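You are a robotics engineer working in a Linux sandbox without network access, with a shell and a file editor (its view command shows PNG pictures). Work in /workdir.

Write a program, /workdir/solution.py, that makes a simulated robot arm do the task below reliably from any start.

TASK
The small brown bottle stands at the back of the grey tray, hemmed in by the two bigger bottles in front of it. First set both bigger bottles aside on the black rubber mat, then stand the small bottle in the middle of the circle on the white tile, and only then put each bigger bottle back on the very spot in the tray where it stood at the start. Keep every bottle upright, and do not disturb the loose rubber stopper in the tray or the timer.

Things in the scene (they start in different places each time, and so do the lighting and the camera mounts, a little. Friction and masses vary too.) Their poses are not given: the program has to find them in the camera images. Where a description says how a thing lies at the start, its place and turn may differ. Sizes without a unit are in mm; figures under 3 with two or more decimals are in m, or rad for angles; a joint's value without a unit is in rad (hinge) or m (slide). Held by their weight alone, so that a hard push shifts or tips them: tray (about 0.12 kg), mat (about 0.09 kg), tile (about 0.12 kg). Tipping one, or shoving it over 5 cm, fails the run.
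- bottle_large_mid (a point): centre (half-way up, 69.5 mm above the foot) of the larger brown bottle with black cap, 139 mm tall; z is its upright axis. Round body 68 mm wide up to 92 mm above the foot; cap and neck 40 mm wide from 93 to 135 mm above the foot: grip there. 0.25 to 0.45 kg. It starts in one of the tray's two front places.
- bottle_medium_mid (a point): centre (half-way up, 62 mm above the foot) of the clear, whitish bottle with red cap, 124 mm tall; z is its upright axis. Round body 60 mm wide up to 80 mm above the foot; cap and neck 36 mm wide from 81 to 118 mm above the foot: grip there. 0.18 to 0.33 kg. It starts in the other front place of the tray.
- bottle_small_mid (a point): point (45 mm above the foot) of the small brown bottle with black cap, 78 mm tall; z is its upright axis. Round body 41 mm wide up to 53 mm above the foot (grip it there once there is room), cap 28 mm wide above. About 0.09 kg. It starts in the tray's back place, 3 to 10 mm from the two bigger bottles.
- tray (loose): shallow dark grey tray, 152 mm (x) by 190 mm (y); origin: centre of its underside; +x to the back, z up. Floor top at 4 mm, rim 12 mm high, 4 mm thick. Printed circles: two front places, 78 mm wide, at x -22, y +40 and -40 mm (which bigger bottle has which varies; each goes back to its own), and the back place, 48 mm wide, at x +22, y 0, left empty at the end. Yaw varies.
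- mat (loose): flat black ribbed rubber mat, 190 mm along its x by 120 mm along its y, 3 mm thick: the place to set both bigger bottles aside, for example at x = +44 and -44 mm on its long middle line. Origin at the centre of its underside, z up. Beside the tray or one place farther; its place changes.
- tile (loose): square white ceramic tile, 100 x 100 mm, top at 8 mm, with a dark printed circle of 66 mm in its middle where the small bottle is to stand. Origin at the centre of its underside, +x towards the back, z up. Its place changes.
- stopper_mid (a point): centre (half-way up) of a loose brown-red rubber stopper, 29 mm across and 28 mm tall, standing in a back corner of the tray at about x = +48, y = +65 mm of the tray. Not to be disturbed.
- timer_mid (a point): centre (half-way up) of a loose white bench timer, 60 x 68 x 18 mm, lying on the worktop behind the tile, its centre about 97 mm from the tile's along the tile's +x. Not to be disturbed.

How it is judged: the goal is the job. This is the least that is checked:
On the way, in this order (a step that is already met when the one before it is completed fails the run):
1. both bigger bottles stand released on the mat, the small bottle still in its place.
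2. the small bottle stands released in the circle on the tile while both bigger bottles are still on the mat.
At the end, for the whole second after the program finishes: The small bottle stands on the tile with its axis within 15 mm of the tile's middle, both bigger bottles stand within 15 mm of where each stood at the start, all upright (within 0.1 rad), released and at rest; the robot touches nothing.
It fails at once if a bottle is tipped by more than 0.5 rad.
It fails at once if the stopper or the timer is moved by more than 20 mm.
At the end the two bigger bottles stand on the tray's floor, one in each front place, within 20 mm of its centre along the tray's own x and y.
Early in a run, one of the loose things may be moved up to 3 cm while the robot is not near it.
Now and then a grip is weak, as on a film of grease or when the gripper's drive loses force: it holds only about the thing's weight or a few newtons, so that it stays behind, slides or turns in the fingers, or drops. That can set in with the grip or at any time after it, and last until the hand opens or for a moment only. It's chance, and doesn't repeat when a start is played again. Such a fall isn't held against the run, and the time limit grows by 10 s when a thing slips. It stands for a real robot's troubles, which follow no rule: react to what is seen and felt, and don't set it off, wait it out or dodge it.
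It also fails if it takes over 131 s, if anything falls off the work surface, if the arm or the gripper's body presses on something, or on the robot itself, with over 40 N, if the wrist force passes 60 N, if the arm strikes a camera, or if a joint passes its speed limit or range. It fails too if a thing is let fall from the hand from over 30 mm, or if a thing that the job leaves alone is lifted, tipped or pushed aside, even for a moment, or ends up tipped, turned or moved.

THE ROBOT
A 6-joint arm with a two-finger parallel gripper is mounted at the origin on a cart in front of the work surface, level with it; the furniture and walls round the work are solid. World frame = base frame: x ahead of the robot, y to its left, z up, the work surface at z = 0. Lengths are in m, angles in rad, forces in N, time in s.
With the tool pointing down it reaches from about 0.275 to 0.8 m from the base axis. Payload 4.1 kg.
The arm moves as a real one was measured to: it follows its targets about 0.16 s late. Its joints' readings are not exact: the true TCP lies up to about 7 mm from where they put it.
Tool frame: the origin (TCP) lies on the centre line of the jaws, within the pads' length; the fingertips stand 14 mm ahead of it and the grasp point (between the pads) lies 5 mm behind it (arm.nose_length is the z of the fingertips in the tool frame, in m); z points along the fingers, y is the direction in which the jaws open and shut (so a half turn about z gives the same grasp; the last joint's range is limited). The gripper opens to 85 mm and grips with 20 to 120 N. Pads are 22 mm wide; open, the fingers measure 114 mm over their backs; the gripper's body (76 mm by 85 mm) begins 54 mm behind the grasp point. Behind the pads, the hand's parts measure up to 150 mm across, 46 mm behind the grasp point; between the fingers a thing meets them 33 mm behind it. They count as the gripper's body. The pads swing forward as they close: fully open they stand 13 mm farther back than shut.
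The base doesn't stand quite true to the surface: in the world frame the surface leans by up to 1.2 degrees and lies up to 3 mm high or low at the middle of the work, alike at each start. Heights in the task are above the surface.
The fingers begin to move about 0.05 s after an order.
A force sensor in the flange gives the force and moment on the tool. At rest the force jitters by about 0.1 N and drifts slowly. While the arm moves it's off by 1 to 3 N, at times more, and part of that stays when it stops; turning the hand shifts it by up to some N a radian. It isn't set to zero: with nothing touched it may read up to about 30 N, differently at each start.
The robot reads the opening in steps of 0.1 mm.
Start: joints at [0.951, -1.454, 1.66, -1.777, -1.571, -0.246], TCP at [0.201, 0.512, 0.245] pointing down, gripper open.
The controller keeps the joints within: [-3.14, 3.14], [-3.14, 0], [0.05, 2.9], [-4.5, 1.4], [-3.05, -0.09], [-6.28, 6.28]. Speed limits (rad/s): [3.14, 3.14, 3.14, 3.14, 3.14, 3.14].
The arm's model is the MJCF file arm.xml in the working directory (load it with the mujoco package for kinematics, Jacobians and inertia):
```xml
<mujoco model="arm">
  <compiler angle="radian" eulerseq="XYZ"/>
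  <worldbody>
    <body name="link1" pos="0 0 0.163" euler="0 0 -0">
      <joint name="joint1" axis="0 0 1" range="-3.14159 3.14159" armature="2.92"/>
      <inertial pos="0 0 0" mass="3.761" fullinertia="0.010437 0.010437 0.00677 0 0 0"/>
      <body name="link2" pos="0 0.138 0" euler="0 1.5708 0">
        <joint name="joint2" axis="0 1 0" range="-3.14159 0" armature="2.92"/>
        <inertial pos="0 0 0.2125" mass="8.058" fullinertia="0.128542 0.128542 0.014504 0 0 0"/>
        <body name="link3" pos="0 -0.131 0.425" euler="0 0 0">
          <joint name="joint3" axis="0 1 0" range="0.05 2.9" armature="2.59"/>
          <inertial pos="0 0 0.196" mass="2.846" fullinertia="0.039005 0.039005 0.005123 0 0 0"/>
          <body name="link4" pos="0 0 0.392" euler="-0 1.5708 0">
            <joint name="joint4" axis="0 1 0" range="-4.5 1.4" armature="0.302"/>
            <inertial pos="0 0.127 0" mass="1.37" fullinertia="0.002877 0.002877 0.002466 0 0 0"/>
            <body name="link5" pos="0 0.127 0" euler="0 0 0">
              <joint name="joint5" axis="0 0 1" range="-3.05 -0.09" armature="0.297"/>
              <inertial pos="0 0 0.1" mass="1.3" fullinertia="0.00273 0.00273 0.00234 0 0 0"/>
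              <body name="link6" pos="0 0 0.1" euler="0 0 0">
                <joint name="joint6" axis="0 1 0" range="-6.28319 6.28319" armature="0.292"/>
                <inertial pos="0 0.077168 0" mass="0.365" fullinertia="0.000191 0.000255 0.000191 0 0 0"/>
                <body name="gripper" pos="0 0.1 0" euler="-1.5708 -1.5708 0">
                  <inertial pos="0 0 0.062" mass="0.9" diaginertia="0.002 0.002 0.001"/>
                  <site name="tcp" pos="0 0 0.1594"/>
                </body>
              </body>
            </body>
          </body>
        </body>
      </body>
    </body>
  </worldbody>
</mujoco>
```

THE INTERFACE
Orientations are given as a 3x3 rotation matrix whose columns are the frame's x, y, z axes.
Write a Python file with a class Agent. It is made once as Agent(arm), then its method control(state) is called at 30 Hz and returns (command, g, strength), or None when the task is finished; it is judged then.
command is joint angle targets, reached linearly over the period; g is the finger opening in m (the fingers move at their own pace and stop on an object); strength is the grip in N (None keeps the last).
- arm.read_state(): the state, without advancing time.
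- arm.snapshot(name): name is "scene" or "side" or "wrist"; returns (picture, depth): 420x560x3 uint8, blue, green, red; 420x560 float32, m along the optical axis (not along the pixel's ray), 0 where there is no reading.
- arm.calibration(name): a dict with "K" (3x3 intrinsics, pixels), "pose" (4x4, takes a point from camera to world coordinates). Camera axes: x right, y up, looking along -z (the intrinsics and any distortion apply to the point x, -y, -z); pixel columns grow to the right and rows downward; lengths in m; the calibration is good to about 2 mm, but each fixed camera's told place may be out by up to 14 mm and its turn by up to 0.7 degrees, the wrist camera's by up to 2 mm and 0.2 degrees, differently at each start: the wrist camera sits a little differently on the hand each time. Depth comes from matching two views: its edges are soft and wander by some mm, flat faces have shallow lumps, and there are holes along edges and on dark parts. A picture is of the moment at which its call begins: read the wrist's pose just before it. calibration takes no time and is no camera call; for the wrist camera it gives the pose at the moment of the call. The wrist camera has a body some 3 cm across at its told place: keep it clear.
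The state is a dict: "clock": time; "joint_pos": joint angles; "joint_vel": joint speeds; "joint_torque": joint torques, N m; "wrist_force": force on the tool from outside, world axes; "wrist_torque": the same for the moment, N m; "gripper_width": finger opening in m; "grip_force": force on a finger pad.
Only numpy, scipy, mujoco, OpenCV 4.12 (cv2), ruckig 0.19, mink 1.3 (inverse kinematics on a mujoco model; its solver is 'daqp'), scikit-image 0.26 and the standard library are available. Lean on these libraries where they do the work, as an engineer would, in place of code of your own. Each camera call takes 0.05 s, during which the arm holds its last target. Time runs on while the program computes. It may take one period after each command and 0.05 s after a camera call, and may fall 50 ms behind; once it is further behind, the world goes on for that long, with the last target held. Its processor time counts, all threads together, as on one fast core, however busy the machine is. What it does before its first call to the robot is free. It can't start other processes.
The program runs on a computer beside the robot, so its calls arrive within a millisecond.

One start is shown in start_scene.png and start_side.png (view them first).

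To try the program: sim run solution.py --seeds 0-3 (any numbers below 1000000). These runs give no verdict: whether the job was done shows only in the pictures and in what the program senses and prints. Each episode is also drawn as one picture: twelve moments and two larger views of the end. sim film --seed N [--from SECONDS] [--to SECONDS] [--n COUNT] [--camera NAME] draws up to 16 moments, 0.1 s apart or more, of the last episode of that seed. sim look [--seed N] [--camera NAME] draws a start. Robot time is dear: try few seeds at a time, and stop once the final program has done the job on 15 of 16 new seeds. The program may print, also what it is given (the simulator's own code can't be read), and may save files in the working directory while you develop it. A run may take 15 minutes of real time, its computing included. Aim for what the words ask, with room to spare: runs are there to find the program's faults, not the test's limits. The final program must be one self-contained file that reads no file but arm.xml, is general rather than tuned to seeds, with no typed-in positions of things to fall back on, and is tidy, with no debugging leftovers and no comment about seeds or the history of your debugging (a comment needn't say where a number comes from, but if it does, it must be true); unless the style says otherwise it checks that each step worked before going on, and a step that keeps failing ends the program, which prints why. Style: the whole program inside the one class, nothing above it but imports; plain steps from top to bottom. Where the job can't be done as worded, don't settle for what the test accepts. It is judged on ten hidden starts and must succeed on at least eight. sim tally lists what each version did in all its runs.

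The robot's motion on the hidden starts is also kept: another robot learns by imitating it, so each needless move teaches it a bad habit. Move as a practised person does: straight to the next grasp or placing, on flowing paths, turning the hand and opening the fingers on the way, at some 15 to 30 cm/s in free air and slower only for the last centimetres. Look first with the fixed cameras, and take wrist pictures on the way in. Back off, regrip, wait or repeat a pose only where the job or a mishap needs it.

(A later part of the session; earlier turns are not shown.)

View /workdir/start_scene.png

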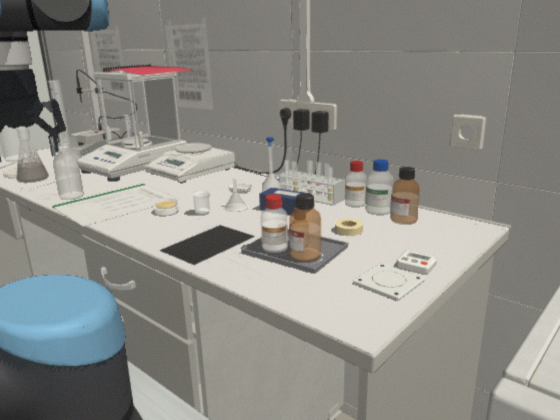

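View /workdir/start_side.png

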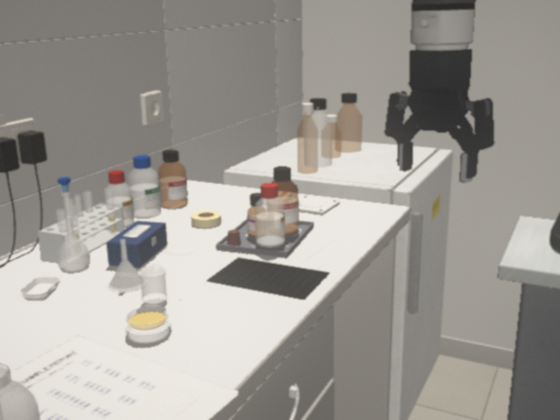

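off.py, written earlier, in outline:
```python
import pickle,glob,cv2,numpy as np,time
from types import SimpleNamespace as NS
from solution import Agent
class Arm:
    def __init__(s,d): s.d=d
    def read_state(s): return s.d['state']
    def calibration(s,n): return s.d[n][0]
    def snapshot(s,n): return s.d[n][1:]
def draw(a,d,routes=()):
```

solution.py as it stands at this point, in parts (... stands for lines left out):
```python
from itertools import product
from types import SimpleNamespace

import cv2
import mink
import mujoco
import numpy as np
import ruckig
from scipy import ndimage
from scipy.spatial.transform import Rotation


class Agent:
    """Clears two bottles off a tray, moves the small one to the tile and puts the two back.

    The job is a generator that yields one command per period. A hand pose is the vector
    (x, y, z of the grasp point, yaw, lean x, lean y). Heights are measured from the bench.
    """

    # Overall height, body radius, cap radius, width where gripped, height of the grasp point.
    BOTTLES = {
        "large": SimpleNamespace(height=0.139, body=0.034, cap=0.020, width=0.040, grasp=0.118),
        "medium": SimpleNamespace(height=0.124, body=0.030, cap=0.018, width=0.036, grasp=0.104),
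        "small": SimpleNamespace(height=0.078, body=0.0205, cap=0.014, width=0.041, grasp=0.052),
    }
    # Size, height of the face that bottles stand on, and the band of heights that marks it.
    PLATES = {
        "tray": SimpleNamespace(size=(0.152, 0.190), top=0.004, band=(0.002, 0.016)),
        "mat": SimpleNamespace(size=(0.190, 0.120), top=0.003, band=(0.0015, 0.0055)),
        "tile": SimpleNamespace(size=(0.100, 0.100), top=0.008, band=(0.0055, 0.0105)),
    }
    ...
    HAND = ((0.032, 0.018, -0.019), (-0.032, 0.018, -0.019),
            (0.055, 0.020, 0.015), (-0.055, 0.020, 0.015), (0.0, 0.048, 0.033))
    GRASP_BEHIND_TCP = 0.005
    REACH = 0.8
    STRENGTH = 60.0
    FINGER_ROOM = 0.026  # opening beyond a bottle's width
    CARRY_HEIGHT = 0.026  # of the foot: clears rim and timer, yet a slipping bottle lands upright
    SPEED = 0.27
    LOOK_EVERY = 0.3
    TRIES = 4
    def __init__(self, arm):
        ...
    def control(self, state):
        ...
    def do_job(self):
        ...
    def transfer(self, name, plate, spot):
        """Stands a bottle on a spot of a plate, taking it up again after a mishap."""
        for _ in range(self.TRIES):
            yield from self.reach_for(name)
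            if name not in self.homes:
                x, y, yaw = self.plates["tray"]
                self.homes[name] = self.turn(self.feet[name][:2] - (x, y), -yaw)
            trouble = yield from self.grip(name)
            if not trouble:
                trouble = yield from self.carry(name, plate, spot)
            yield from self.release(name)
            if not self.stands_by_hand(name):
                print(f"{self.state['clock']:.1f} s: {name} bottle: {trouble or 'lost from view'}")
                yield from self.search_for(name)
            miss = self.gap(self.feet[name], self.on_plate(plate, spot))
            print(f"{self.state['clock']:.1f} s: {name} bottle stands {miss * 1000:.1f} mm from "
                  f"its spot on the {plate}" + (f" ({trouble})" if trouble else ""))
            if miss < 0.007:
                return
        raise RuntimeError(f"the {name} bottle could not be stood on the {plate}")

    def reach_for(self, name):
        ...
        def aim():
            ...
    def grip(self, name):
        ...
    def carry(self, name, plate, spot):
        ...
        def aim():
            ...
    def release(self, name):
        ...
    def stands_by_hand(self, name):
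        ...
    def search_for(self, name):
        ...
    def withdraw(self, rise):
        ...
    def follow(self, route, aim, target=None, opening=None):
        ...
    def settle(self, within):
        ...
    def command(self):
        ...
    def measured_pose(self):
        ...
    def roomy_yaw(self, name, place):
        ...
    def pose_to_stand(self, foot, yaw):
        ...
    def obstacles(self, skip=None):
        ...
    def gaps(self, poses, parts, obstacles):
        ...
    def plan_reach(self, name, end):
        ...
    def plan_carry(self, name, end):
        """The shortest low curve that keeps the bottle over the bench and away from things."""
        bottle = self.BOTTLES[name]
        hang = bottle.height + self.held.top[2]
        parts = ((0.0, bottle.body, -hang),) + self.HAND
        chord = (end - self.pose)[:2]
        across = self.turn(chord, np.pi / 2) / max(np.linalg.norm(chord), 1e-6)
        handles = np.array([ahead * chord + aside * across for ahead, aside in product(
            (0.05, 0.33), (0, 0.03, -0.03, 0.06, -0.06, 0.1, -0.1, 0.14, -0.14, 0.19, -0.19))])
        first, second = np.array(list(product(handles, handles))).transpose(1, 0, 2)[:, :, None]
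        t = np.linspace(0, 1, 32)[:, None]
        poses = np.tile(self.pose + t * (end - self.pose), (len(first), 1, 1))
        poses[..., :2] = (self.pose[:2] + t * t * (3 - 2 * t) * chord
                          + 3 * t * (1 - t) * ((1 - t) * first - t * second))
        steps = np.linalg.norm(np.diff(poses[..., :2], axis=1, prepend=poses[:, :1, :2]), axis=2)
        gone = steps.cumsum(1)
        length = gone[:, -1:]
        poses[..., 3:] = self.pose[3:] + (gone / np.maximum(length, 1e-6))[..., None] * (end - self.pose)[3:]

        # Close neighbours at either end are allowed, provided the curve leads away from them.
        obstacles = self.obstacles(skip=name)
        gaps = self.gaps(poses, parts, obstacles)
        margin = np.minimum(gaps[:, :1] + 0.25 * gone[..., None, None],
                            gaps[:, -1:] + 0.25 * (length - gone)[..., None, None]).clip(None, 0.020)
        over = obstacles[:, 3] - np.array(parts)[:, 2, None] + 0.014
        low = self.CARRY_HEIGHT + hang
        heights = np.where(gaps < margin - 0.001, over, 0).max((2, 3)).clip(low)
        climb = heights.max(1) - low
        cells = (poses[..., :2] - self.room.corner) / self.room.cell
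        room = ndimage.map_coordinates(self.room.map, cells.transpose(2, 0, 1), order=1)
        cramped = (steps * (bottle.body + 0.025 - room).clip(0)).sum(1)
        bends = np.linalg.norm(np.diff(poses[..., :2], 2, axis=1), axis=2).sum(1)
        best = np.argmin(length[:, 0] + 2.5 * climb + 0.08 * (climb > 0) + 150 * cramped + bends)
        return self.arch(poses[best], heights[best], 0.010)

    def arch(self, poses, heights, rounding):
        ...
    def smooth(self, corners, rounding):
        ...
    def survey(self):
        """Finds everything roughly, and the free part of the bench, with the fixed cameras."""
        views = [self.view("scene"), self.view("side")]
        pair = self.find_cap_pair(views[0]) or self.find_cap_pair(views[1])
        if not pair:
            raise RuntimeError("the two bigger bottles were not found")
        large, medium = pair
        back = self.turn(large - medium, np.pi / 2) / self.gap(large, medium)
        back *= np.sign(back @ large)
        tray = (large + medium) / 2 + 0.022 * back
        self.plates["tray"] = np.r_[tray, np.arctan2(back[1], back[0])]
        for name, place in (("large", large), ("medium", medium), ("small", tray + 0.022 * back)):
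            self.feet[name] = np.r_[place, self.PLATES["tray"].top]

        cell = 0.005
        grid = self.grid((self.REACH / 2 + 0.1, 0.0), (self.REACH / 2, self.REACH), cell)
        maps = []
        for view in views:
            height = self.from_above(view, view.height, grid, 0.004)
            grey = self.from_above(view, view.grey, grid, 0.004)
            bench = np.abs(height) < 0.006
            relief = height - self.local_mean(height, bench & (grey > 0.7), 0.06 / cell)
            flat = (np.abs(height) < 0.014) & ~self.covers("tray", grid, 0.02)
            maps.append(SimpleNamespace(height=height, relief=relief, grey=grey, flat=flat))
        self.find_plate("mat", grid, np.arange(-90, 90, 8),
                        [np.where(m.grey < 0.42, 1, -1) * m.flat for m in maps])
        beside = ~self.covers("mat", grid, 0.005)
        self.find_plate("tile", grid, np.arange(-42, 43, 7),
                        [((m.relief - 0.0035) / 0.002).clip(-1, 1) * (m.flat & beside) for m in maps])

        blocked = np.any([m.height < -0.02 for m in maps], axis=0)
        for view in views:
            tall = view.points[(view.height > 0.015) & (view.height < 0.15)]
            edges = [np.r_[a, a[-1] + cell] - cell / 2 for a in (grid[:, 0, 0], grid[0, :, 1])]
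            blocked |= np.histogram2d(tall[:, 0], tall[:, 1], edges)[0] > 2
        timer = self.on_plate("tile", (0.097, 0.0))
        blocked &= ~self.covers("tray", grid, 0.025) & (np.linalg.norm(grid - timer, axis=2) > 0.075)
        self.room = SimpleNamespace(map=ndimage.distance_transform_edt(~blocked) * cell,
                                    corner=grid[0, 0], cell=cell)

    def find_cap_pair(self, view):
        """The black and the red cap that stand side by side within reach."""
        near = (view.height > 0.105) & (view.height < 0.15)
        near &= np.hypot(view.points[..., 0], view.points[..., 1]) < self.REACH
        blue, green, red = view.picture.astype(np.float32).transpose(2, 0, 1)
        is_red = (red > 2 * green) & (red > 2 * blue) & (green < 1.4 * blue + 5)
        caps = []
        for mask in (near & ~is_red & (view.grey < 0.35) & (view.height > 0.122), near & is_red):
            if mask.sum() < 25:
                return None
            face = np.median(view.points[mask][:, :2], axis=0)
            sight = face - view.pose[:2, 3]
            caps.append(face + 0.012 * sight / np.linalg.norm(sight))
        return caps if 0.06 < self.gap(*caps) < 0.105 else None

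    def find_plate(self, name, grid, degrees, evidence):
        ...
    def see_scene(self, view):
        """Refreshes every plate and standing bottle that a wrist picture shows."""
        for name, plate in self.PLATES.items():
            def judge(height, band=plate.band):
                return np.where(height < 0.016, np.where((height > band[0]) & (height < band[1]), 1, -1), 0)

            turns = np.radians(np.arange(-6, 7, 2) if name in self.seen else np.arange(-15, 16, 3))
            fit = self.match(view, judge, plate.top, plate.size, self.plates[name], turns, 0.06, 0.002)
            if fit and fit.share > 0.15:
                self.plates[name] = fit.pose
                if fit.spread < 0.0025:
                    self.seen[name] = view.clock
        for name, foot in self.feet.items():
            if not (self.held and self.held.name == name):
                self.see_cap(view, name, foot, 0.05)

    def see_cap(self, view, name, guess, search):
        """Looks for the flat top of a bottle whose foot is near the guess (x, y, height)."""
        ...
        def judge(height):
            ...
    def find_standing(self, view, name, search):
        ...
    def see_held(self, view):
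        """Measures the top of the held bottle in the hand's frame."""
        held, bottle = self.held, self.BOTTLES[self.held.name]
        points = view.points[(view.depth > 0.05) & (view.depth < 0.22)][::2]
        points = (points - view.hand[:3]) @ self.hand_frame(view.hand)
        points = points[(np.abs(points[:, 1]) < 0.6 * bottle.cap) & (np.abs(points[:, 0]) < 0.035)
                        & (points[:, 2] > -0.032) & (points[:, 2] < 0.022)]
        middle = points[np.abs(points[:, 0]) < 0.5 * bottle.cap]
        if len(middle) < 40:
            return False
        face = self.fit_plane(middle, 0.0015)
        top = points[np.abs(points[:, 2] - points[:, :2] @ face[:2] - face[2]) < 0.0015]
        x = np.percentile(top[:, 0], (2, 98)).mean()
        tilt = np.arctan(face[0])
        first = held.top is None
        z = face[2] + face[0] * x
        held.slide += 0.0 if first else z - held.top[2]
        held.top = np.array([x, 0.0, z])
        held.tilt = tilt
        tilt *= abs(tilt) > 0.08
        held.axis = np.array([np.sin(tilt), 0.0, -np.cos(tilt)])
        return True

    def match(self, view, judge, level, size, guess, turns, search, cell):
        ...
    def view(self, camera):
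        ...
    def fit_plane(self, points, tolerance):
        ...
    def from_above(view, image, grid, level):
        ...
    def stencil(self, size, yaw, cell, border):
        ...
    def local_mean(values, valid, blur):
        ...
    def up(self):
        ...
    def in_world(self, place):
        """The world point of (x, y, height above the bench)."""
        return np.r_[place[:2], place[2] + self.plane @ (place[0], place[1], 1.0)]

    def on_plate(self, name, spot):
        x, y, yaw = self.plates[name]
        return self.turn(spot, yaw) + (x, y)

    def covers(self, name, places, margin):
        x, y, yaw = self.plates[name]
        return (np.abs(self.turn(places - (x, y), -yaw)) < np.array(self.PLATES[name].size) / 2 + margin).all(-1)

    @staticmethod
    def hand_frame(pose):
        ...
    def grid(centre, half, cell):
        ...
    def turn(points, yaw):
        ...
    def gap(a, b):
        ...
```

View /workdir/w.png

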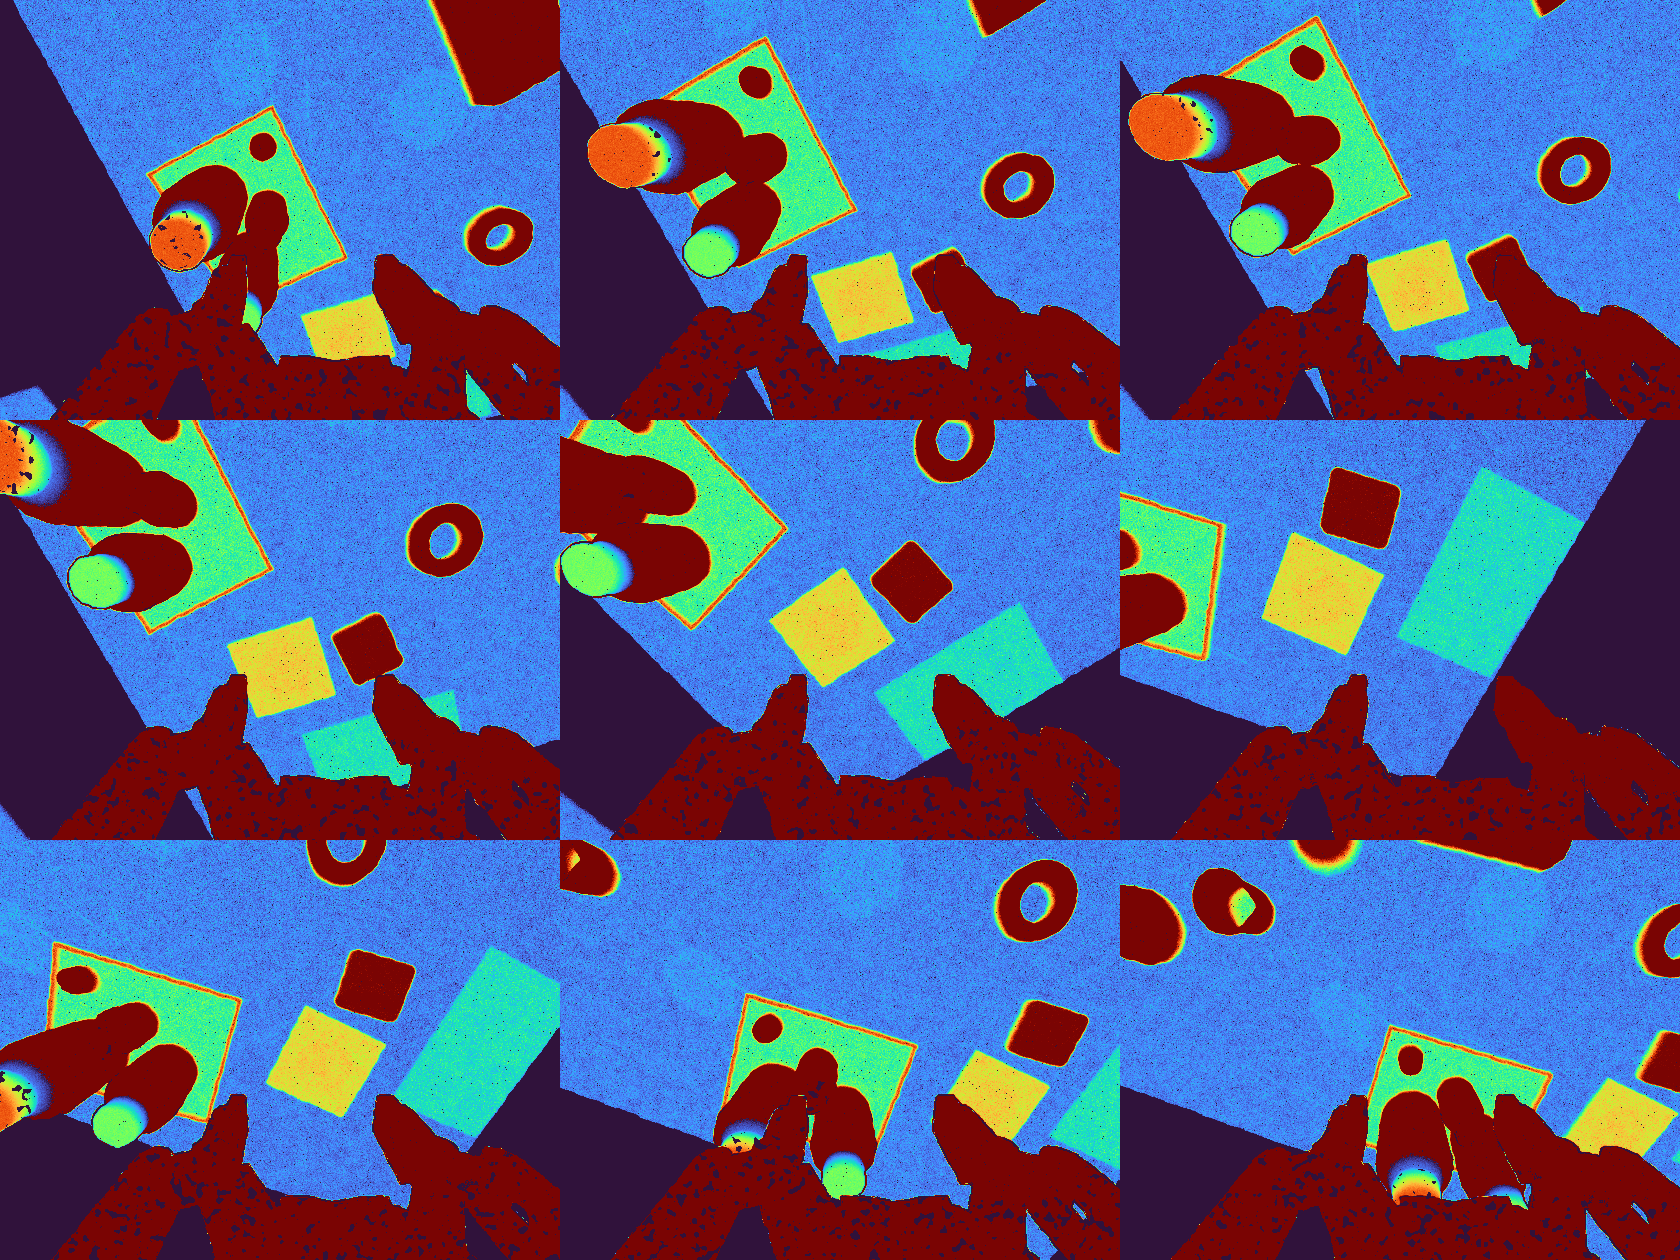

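```bash
cd /workdir; cat > t1.py <<'E'
from off import *
for f in sorted(glob.glob('data/s*.pkl')):
    d=pickle.load(open(f,'rb')); a=Agent(Arm(d))
    for c in ('scene','side'):
        v=a.view(c); near=(v.height>.115)&(v.height<.15)&(np.hypot(v.points[...,0],v.points[...,1])<.8)
        b,g,r=v.picture.astype('f').transpose(2,0,1); red=near&(r>1.8*g)&(r>1.8*b); k=near&~red&(v.height>.13)
        print(f[5:7],c,v.plane,near.sum(),red.sum(),np.median(v.picture[red],0),k.sum(),np.percentile(v.grey[k],(20,50,80)) if k.sum() else 0,a.find_cap_pair(v))
d=pickle.load(open('data/s2_21779.pkl','rb'));a=Agent(Arm(d)); o=[]
for st,c,I,D in pickle.load(open('fly.pkl','rb'))[1][:4]:
    a.arm.d['state']=st; a.arm.d['wrist']=(c,I,D); v=a.view('wrist'); g=a.grid((.548,.287),(.04,.04),.0002); h=a.from_above(v,v.height,g,.082)
    print(np.nanmedian(h[180:220,180:220]))
    o.append(np.vstack([cv2.applyColorMap(np.nan_to_num((h-.07)/.02*255).clip(0,255).astype('u1'),cv2.COLORMAP_TURBO),a.from_above(v,I,g,.082)]))
cv2.imwrite('w.png',np.hstack(o))
E
python t1.py
```

View /workdir/w.png

```text
s0 scene [-0.0135  0.0068  0.0144] 4217 147 [ 62.  65. 125.] 2370 [0.1974 0.206  0.2146] None
s0 side [-0.0168  0.0076 -0.013 ] 312 137 [ 38.  40. 125.] 90 [0.1116 0.125  0.267 ] [array([ 0.5406, -0.0345], dtype=float32), array([0.521 , 0.0397], dtype=float32)]
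s1 scene [-0.0049  0.008   0.0003] 3658 108 [ 27.   28.5 119.5] 2058 [0.1659 0.1928 0.2063] None
s1 side [ 0.0038  0.0076 -0.012 ] 324 116 [ 47.  49. 171.] 102 [0.1403 0.1584 0.2887] [array([0.6273, 0.152 ], dtype=float32), array([0.6177, 0.2264], dtype=float32)]
s2 scene [-0.0042  0.0048 -0.0003] 3785 108 [ 27.  31. 133.] 2242 [0.2027 0.2117 0.2252] None
s2 side [-0.0107 -0.0024  0.0021] 448 116 [ 43.  45. 143.] 186 [0.1057 0.1894 0.2423] [array([0.4962, 0.3227], dtype=float32), array([0.5044, 0.243 ], dtype=float32)]
s3 scene [-0.0039 -0.0071 -0.0028] 3637 100 [ 26.5  28.  105.5] 2038 [0.1535 0.1623 0.1711] None
s3 side [-0.0051 -0.0107  0.0182] 579 152 [ 30.  31. 103.] 246 [0.0889 0.18   0.2756] [array([0.5227, 0.4594], dtype=float32), array([0.5073, 0.3801], dtype=float32)]
s4 scene [-0.0138 -0.0028  0.0088] 3610 125 [ 54.  57. 124.] 2115 [0.1435 0.1646 0.1814] None
s4 side [-0.0126  0.0059 -0.0125] 360 119 [ 55.  57. 117.] 125 [0.2159 0.2291 0.304 ] [array([0.5624, 0.0897], dtype=float32), array([0.5605, 0.1686], dtype=float32)]
s5 scene [-0.0106 -0.0064  0.0031] 3025 168 [ 23.  25. 110.] 2175 [0.1213 0.1423 0.159 ] None
s5 side [-0.0037  0.0063 -0.002 ] 261 91 [24. 26. 90.] 75 [0.0544 0.0669 0.1439] [array([ 0.5198, -0.0363], dtype=float32), array([0.5273, 0.0365], dtype=float32)]
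s6 scene [-0.0018 -0.0008  0.0108] 2174 185 [ 57.  60. 133.] 1422 [0.1545 0.1781 0.2017] None
s6 side [ 0.0009 -0.0009  0.0078] 295 80 [ 30.  31. 114.] 105 [0.086  0.1086 0.2226] [array([0.5259, 0.0594], dtype=float32), array([ 0.5208, -0.0181], dtype=float32)]
s7 scene [-0.0117  0.0026  0.0009] 3943 133 [ 44.  47. 104.] 2199 [0.1387 0.1513 0.1639] None
s7 side [-0.0072  0.0033  0.0014] 348 29 [ 71.  74. 173.] 157 [0.2427 0.2552 0.3222] None
0.0936651
0.09319043
0.09313238
0.09356731
```

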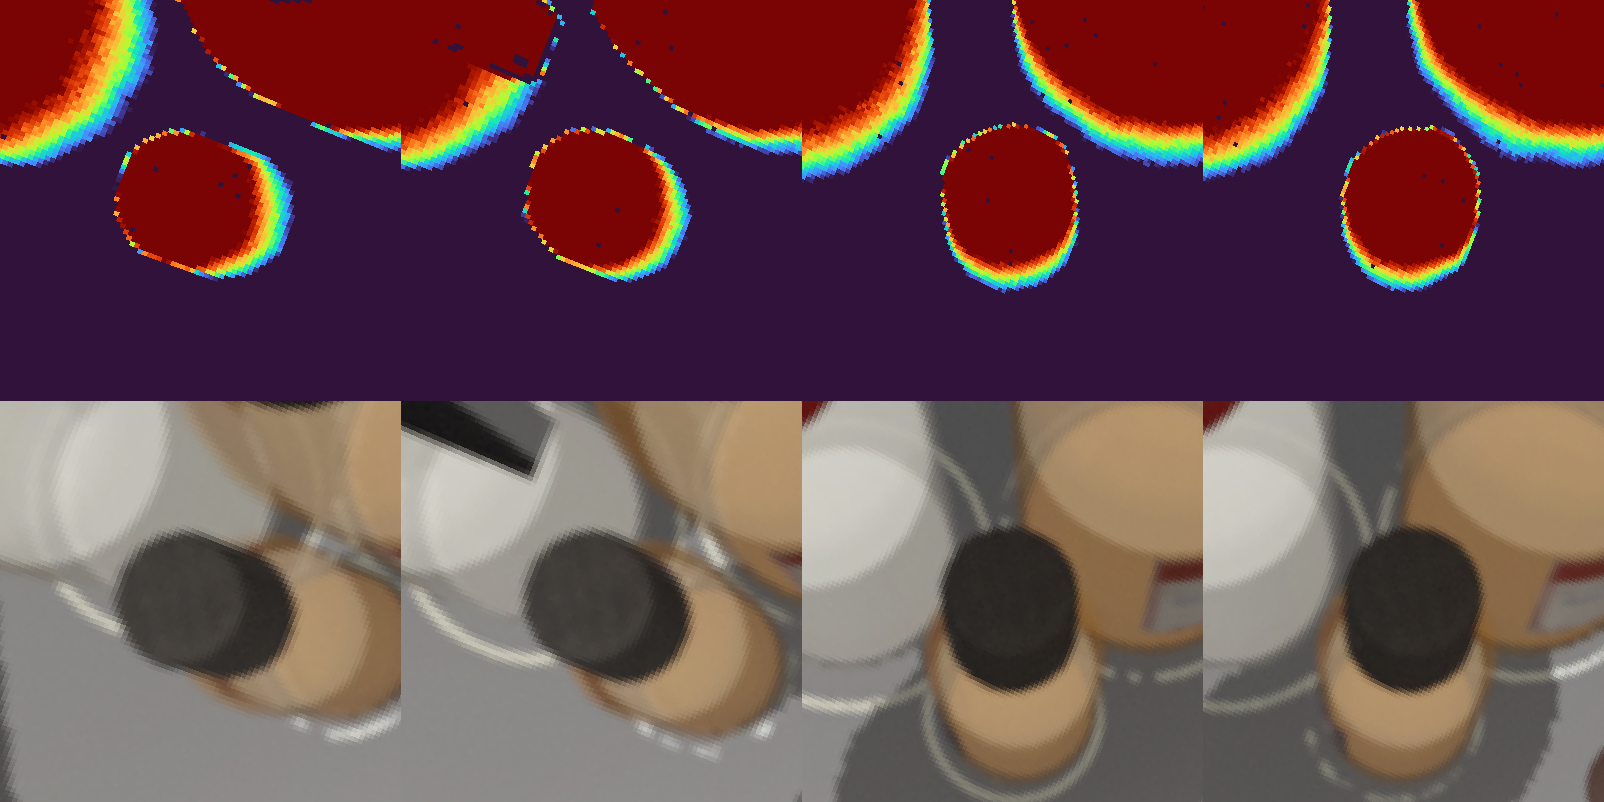

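```bash
cd /workdir; python - <<'E'
s=open('solution.py').read()
def R(a,b):
    global s
    assert a in s,a
    s=s.replace(a,b)
R("height=0.078, body=0.0205, cap=0.014, width=0.041, grasp=0.052","height=0.090, body=0.0205, cap=0.014, width=0.041, grasp=0.057")
R("height of the grasp point.\n","height of the grasp point.\n    # The small bottle's cap tops out at 90 mm in the depth pictures, not at its nominal 78 mm.\n")
R("        near &= np.hypot(view.points[..., 0], view.points[..., 1]) < self.REACH\n","        radius = np.hypot(view.points[..., 0], view.points[..., 1])\n        near &= (radius > 0.275) & (radius < self.REACH)\n")
R("(red > 2 * green) & (red > 2 * blue) & (green < 1.4 * blue + 5)","(red > 1.5 * green + 5) & (green < 1.15 * blue + 5)")
R("(view.grey < 0.35) & (view.height > 0.122)","(view.grey < 0.4) & (view.height > 0.122)")
R("points[:, 2] > -0.032","points[:, 2] > -0.042")
R("""        for name, foot in self.feet.items():
            if not (self.held and self.held.name == name):
                self.see_cap(view, name, foot, 0.05)
""","""        for name, foot in self.feet.items():
            if name in spots:
                foot[:2] = self.on_plate("tray", spots[name])
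            if not (self.held and self.held.name == name):
                self.see_cap(view, name, foot, 0.05)
""")
R('''shows."""
        for name, plate''','''shows."""
        spots = {n: self.in_tray(foot) for n, foot in self.feet.items() if n not in self.seen}
        for name, plate''')
R("""                x, y, yaw = self.plates["tray"]
                self.homes[name] = self.turn(self.feet[name][:2] - (x, y), -yaw)
""","""                self.homes[name] = self.in_tray(self.feet[name])
""")
R("    def covers(","""    def in_tray(self, place):
        x, y, yaw = self.plates["tray"]
        return self.turn(place[:2] - (x, y), -yaw)

    def covers(""")
open('solution.py','w').write(s)
E
OMP_NUM_THREADS=1 OPENBLAS_NUM_THREADS=1 python off.py | grep -v yaw
```

View /workdir/w.png

```text
data/s0_5350.pkl 0.268 {'tray': array([ 0.5484, -0.0099,  0.2104]), 'mat': array([0.54  , 0.395 , 0.1047]), 'tile': array([ 0.525 ,  0.21  , -0.2443])} 0.08063102
data/s1_21720.pkl 0.295 {'tray': array([0.6256, 0.1825, 0.1204]), 'mat': array([ 0.575 ,  0.365 , -0.1745]), 'tile': array([ 0.595 , -0.015 ,  0.2443])} 0.0801971
data/s2_21779.pkl 0.274 {'tray': array([0.5303, 0.2844, 0.1192]), 'mat': array([ 0.645 , -0.055 , -0.0349]), 'tile': array([0.59, 0.09, 0.  ])} 0.07926788
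  0.044 tray*[0.5287 0.2844 0.1055] mat [ 0.645  -0.055  -0.0349] tile*[ 0.5799  0.0893 -0.0458] large [0.5026 0.3215 0.004 ] medium*[0.5099 0.2442 0.004 ] small*[0.5492 0.2891 0.0035]
  0.033 tray*[0.5285 0.2843 0.0989] mat [ 0.645  -0.055  -0.0349] tile*[ 0.5799  0.0888 -0.0536] large*[0.5024 0.3217 0.0034] medium [0.5099 0.2442 0.004 ] small*[0.5491 0.2892 0.0033]
  0.045 tray*[0.5291 0.2831 0.1041] mat [ 0.6442 -0.0561 -0.0369] tile*[ 0.5802  0.0872 -0.0564] large*[0.5035 0.3204 0.0033] medium*[0.5118 0.2425 0.0037] small*[0.55   0.2883 0.0034]
  0.047 tray*[0.5293 0.2819 0.1079] mat [ 0.6505 -0.0644 -0.0171] tile*[ 0.5803  0.0872 -0.0506] large*[0.5035 0.3207 0.0033] medium*[0.5117 0.2425 0.0038] small*[0.5507 0.2879 0.0035]
  0.046 tray*[0.5293 0.2817 0.0933] mat*[ 0.6621 -0.0667 -0.0293] tile*[ 0.5806  0.0872 -0.0499] large [0.5035 0.3207 0.0033] medium*[0.5123 0.2418 0.0036] small*[0.5509 0.287  0.0034]
  0.040 tray*[0.5295 0.2824 0.0908] mat*[ 0.6621 -0.0675 -0.0409] tile*[ 0.5807  0.0872 -0.0509] large [0.5035 0.3207 0.0033] medium*[0.5123 0.2407 0.0037] small*[0.5515 0.2866 0.0034]
  0.036 tray*[0.5305 0.2825 0.0827] mat*[ 0.6627 -0.0675 -0.041 ] tile*[ 0.5827  0.0872 -0.05  ] large [0.5035 0.3207 0.0033] medium [0.5123 0.2407 0.0037] small [0.5515 0.2866 0.0034]
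  0.038 tray*[0.53   0.2842 0.1008] mat*[ 0.6625 -0.0674 -0.0405] tile*[ 0.5814  0.0876 -0.0519] large [0.5035 0.3207 0.0033] medium*[0.5123 0.2423 0.0037] small*[0.5511 0.2878 0.0034]
  0.038 tray*[0.5291 0.2848 0.0971] mat*[ 0.6608 -0.0655 -0.0529] tile*[ 0.5806  0.0885 -0.0373] large [0.5035 0.3207 0.0033] medium*[0.5118 0.2442 0.0038] small [0.5511 0.2878 0.0034]
  0.029 tray*[0.5282 0.2861 0.0991] mat [ 0.6608 -0.0655 -0.0529] tile*[ 0.5802  0.0892 -0.0513] large [0.5035 0.3207 0.0033] medium [0.5118 0.2442 0.0038] small*[0.5498 0.2907 0.0036]
data/s3_21799.pkl 0.272 {'tray': array([ 0.5315,  0.4176, -0.1008]), 'mat': array([ 0.59  , -0.03  , -0.0349]), 'tile': array([0.59  , 0.125 , 0.1222])} 0.080106154
data/s4_22512.pkl 0.277 {'tray': array([0.5679, 0.1375, 0.0016]), 'mat': array([ 0.57  ,  0.39  , -0.0349]), 'tile': array([ 0.54, -0.06,  0.  ])} 0.07992062
data/s5_27354.pkl 0.273 {'tray': array([ 0.5462, -0.0013, -0.1212]), 'mat': array([ 0.555 ,  0.26  , -0.1745]), 'tile': array([0.52 , 0.475, 0.   ])} 0.07986247
data/s6_27537.pkl 0.277 {'tray': array([ 0.5503,  0.0112, -0.0955]), 'mat': array([ 0.505 ,  0.2   , -0.0349]), 'tile': array([0.52  , 0.37  , 0.2443])} 0.07871866
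data/s7_27696.pkl 0.334 {'tray': array([0.5789, 0.0957, 0.2116]), 'mat': array([0.51  , 0.47  , 0.1047]), 'tile': array([0.555 , 0.285 , 0.2443])} 0.0785665
```

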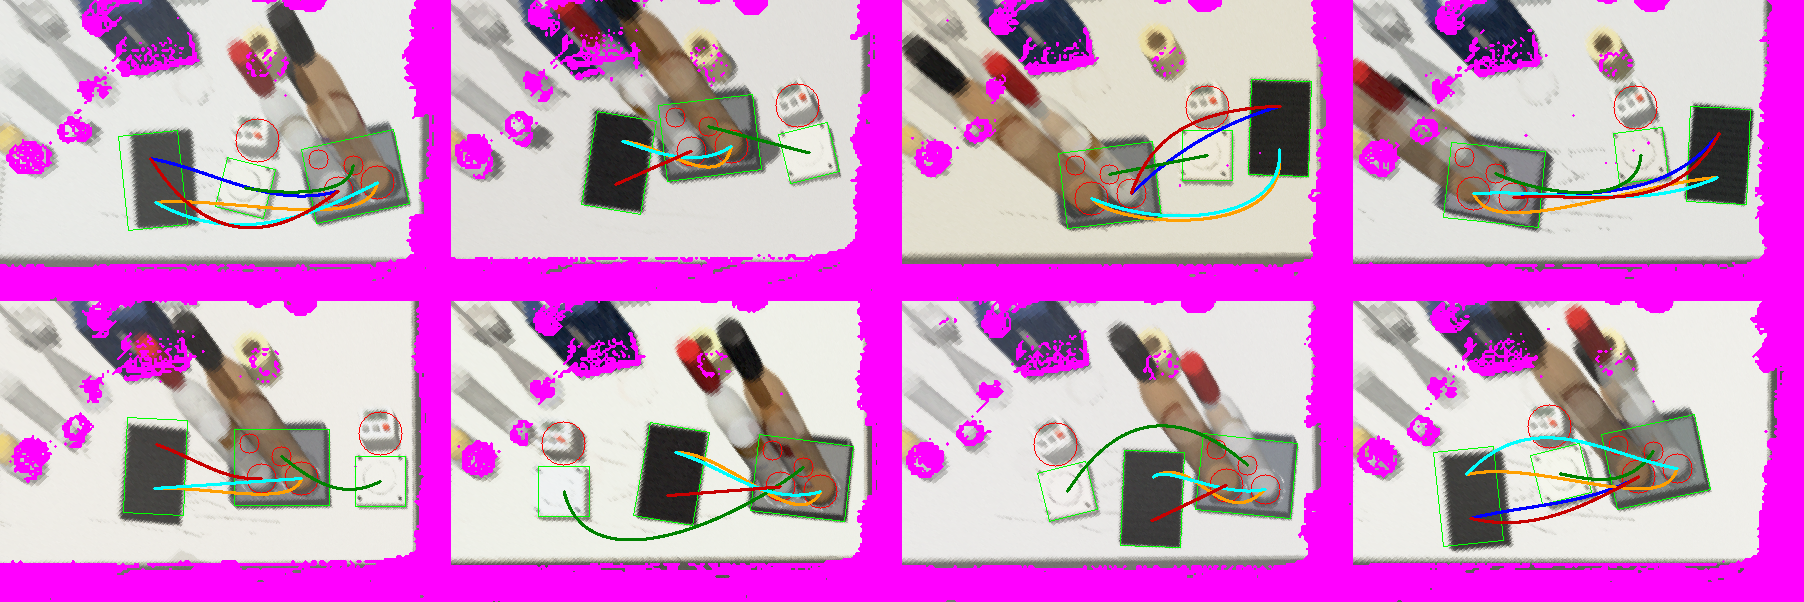

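```bash
cd /workdir; cat > ed.py <<'E'
s=open('solution.py').read()
def R(a,b):
    global s
    assert s.count(a)==1,(s.count(a),a)
    s=s.replace(a,b); open('solution.py','w').write(s)
E
python - <<'E'
from ed import R
R("        blocked = np.any([m.height < -0.02 for m in maps], axis=0)\n","""        heights = np.array([m.height for m in maps])
        blocked = (heights < -0.02).any(0) & ~(np.abs(heights) < 0.008).any(0)
""")
R("        self.room = Simple","        blocked = remove_small_objects(blocked, max_size=6, connectivity=2)\n        self.room = Simple")
R("import Rotation\n","import Rotation\nfrom skimage.morphology import remove_small_objects\n")
R("0.08 * (climb > 0)","0.15 * (climb > 0)")
E
cat > dbg_tail.py <<'E'

import pickle, time, os
Base=Agent
class Agent(Base):
    def __init__(s,arm):
        s.log=[]; s.pics=[]; s.ev=[]
        Base.__init__(s,arm); np.set_printoptions(precision=4,suppress=True,linewidth=200)
    def view(s,c):
        v=Base.view(s,c); s.pics.append((c,s.state,v.lens,v.pose,v.picture,v.depth.astype('f2') if 0 else v.depth,s.held and s.held.name)); return v
    def see_held(s,v):
        r=Base.see_held(s,v); s.ev.append((v.clock,'held',r,dict(vars(s.held)))); return r
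    def see_scene(s,v):
        Base.see_scene(s,v); s.ev.append((v.clock,'scene',{n:p.copy() for n,p in {**s.plates,**s.feet}.items() if s.seen.get(n)==v.clock},s.plane))
    def control(s,st):
        try: r=Base.control(s,st)
        except Exception:
            import traceback; traceback.print_exc(file=__import__('sys').stdout); r=None
        s.state=st; s.log.append((st,s.pose.copy(),s.measured_pose(),s.opening,s.held and s.held.name))
        if r is None:
            f='logs/%04d.pkl'%(abs(s.log[0][0]['wrist_force'][0])*300); pickle.dump((s.log,s.ev,s.pics),open(f,'wb')); print('log',f)
        return r
E
mkdir -p logs; cat > run.sh <<'E'
cat solution.py dbg_tail.py > dbg.py; sim run dbg.py --seeds $1
E
cat > show.py <<'E'
import pickle,sys,numpy as np
np.set_printoptions(precision=1,suppress=True,linewidth=220,floatmode='fixed')
log,ev,pics=pickle.load(open(sys.argv[1],'rb')); a,b=map(float,sys.argv[2:4]); k=int(sys.argv[4]) if len(sys.argv)>4 else 1
L=[];f0=log[0][0]['wrist_force']
for i,(st,p,m,o,h) in enumerate(log):
    if k and i%k==0 and i:
        v=np.linalg.norm(m[:3]-log[i-1][2][:3])/max(st['clock']-log[i-1][0]['clock'],1e-3)
        L.append((st['clock'],f"cmd{p[:3]*1e3} act{m[:3]*1e3} yaw{m[3]:.2f} v{v*1e3:4.0f} F{st['wrist_force']-f0} w{st['gripper_width']*1e3:.1f} g{st['grip_force']:.0f} {h or ''}"))
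for e in ev:
    if e[1]=='held': d=e[3]; L.append((e[0]+1e-4,f"   HELD {e[2]} top{d['top']*1e3 if d['top'] is not None else None} tilt{d.get('tilt',0):.3f} slide{d['slide']*1e3:.1f}"))
    else: L.append((e[0]+1e-4,'   SEE '+' '.join(f"{n}{p*1e3}" for n,p in e[2].items())+f" pl{e[3]*1e3}"))
for t,l in sorted(L):
    if a<=t<=b: print(f"{t:.2f}",l)
E
sh run.sh 1
```

```text
seed 1: stopped at 29.90 s: the program stopped with an error, or used up its computing time (29.9 s, 0.18 s of it while the program computed)
  peaks (forces smoothed over 0.04 s; joint_speed as a share of its limit): {'wrist_N': 6.36, 'joint_speed': 0.25}
  printed:
    Traceback (most recent call last):
      File "/workdir/dbg.py", line 669, in control
        f='logs/%04d.pkl'%(abs(s.log[0][0]['wrist_force'][0])*300); pickle.dump((s.log,s.ev,s.pics),open(f,'wb')); print('log',f)
                                                                    ~~~~~~~~~~~^^^^^^^^^^^^^^^^^^^^^^^^^^^^^^^^^^
    OSError: [Errno 27] File too large
    5.8 s: medium bottle stands 1.3 mm from its spot on the mat
    12.0 s: large bottle stands 1.5 mm from its spot on the mat
    17.1 s: small bottle stands 1.4 mm from its spot on the tile
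    22.8 s: large bottle stands 0.8 mm from its spot on the tray
    29.0 s: medium bottle stands 0.6 mm from its spot on the tray
    Done at 29.9 s
seed 1 drawn, picture: /workdir/pics/film_10_1.png
1 run
```

View /workdir/pics/film_10_1.png

```bash
cd /workdir; ls -la logs; rm logs/*; python - <<'E'
s=open('dbg_tail.py').read()
s=s.replace("v.picture,v.depth.astype('f2') if 0 else v.depth","v.picture,v.depth")
s=s.replace("pickle.dump((s.log,s.ev,s.pics),open(f,'wb'))","pickle.dump((s.log,s.ev,[(p[0],p[1],p[2],p[3],cv2.imencode('.jpg',p[4])[1],cv2.imencode('.png',np.nan_to_num(p[5]*1e4).clip(0,65000).astype('u2'))[1],p[6]) for p in s.pics]),open(f,'wb'))")
open('dbg_tail.py','w').write(s)
E
sh run.sh 2-5; ls -la logs
```

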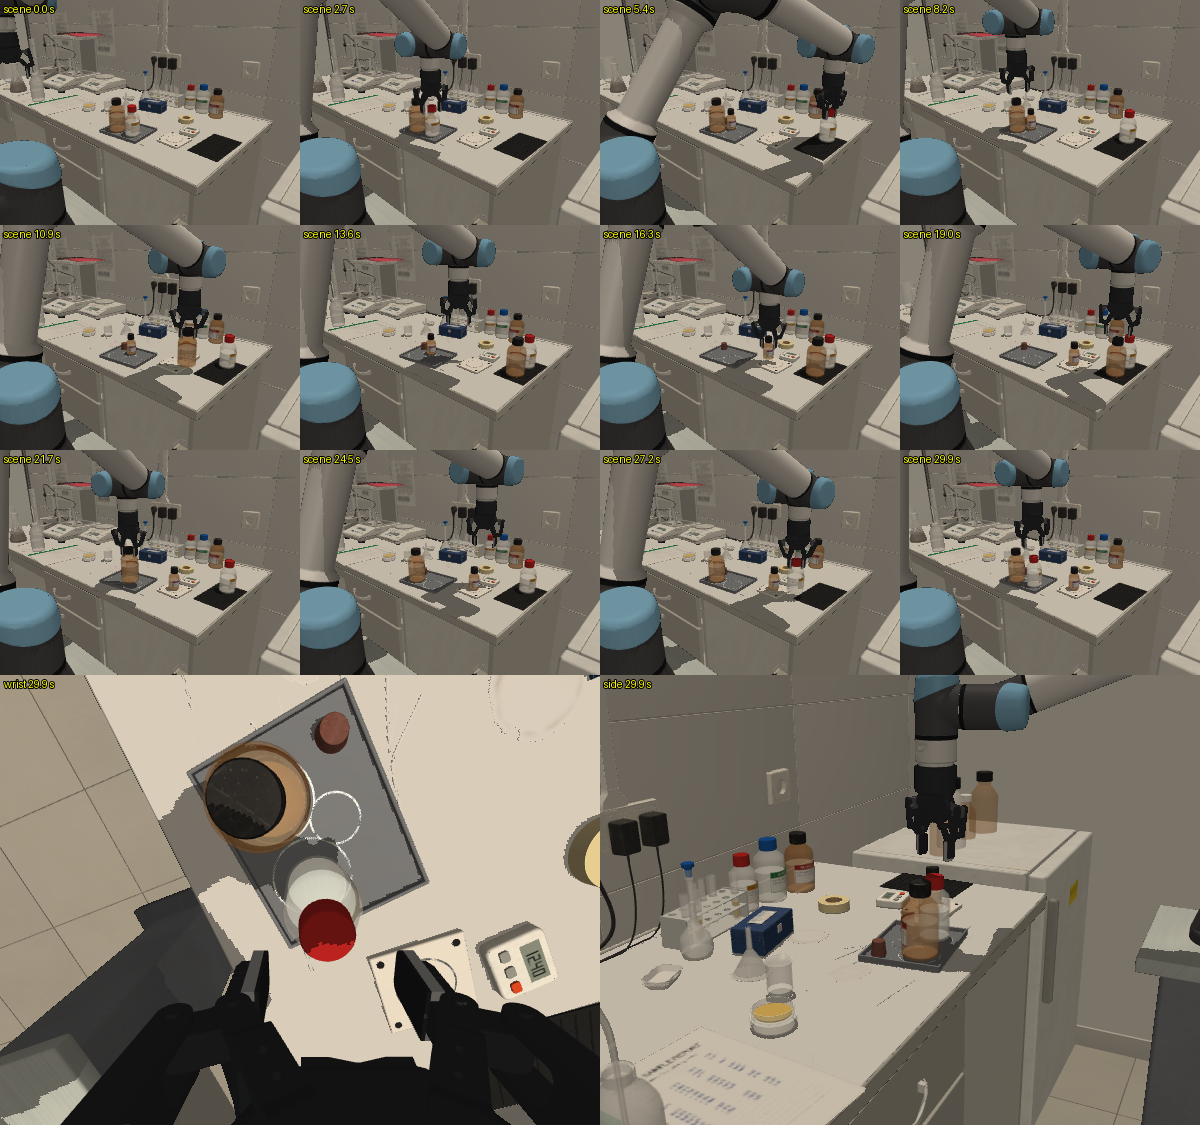

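```text
total 65544
drwxr-xr-x 2 agent agent     4096 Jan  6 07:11 .
drwxr-xr-x 5 agent agent     4096 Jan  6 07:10 ..
-rw-r--r-- 1 agent agent 67108864 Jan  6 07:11 0448.pkl
seed 2: ran (27.44 s, 0.57 s of it while the program computed)
  peaks (forces smoothed over 0.04 s; joint_speed as a share of its limit): {'wrist_N': 6.11, 'joint_speed': 0.56}
  printed:
    5.5 s: medium bottle stands 1.0 mm from its spot on the mat
    10.5 s: large bottle stands 1.5 mm from its spot on the mat
    15.0 s: small bottle stands 0.4 mm from its spot on the tile
    20.4 s: large bottle stands 0.7 mm from its spot on the tray
    25.0 s: medium bottle stands 0.8 mm from its spot on the tray
    Done at 25.9 s
    log logs/0136.pkl
seed 3: ran (33.86 s, 0.68 s of it while the program computed)
  peaks (forces smoothed over 0.04 s; joint_speed as a share of its limit): {'wrist_N': 6.39, 'joint_speed': 0.22}
  printed:
    5.9 s: medium bottle stands 1.0 mm from its spot on the mat
    12.9 s: large bottle stands 1.6 mm from its spot on the mat
    18.6 s: small bottle stands 0.7 mm from its spot on the tile
    24.5 s: large bottle stands 0.5 mm from its spot on the tray
    31.3 s: medium bottle stands 0.4 mm from its spot on the tray
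    Done at 32.2 s
    log logs/1600.pkl
seed 4: ran (28.97 s, 0.53 s of it while the program computed)
  peaks (forces smoothed over 0.04 s; joint_speed as a share of its limit): {'wrist_N': 6.79, 'joint_speed': 0.43}
  printed:
    5.5 s: medium bottle stands 1.5 mm from its spot on the mat
    11.0 s: large bottle stands 2.0 mm from its spot on the mat
    15.7 s: small bottle stands 1.4 mm from its spot on the tile
    21.5 s: large bottle stands 1.2 mm from its spot on the tray
    26.4 s: medium bottle stands 1.1 mm from its spot on the tray
    Done at 27.3 s
    log logs/4073.pkl
seed 5: ran (31.07 s, 0.53 s of it while the program computed)
  peaks (forces smoothed over 0.04 s; joint_speed as a share of its limit): {'wrist_N': 6.9, 'joint_speed': 0.44}
  printed:
    6.2 s: medium bottle stands 1.6 mm from its spot on the mat
    11.8 s: large bottle stands 1.8 mm from its spot on the mat
    18.4 s: small bottle stands 1.4 mm from its spot on the tile
    23.4 s: large bottle stands 1.0 mm from its spot on the tray
    28.5 s: medium bottle stands 0.9 mm from its spot on the tray
    Done at 29.4 s
    log logs/0690.pkl
seed 2 drawn, picture: /workdir/pics/film_14_2.png
seed 3 drawn, picture: /workdir/pics/film_14_3.png
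seed 4 drawn, picture: /workdir/pics/film_14_4.png
seed 5 drawn, picture: /workdir/pics/film_14_5.png
4 run
total 70620
drwxr-xr-x 2 agent agent     4096 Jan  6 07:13 .
drwxr-xr-x 5 agent agent     4096 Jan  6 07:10 ..
-rw-r--r-- 1 agent agent 16367849 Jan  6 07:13 0136.pkl
-rw-r--r-- 1 agent agent 18862211 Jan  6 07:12 0690.pkl
-rw-r--r-- 1 agent agent 20395286 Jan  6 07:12 1600.pkl
-rw-r--r-- 1 agent agent 16669390 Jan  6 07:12 4073.pkl
```

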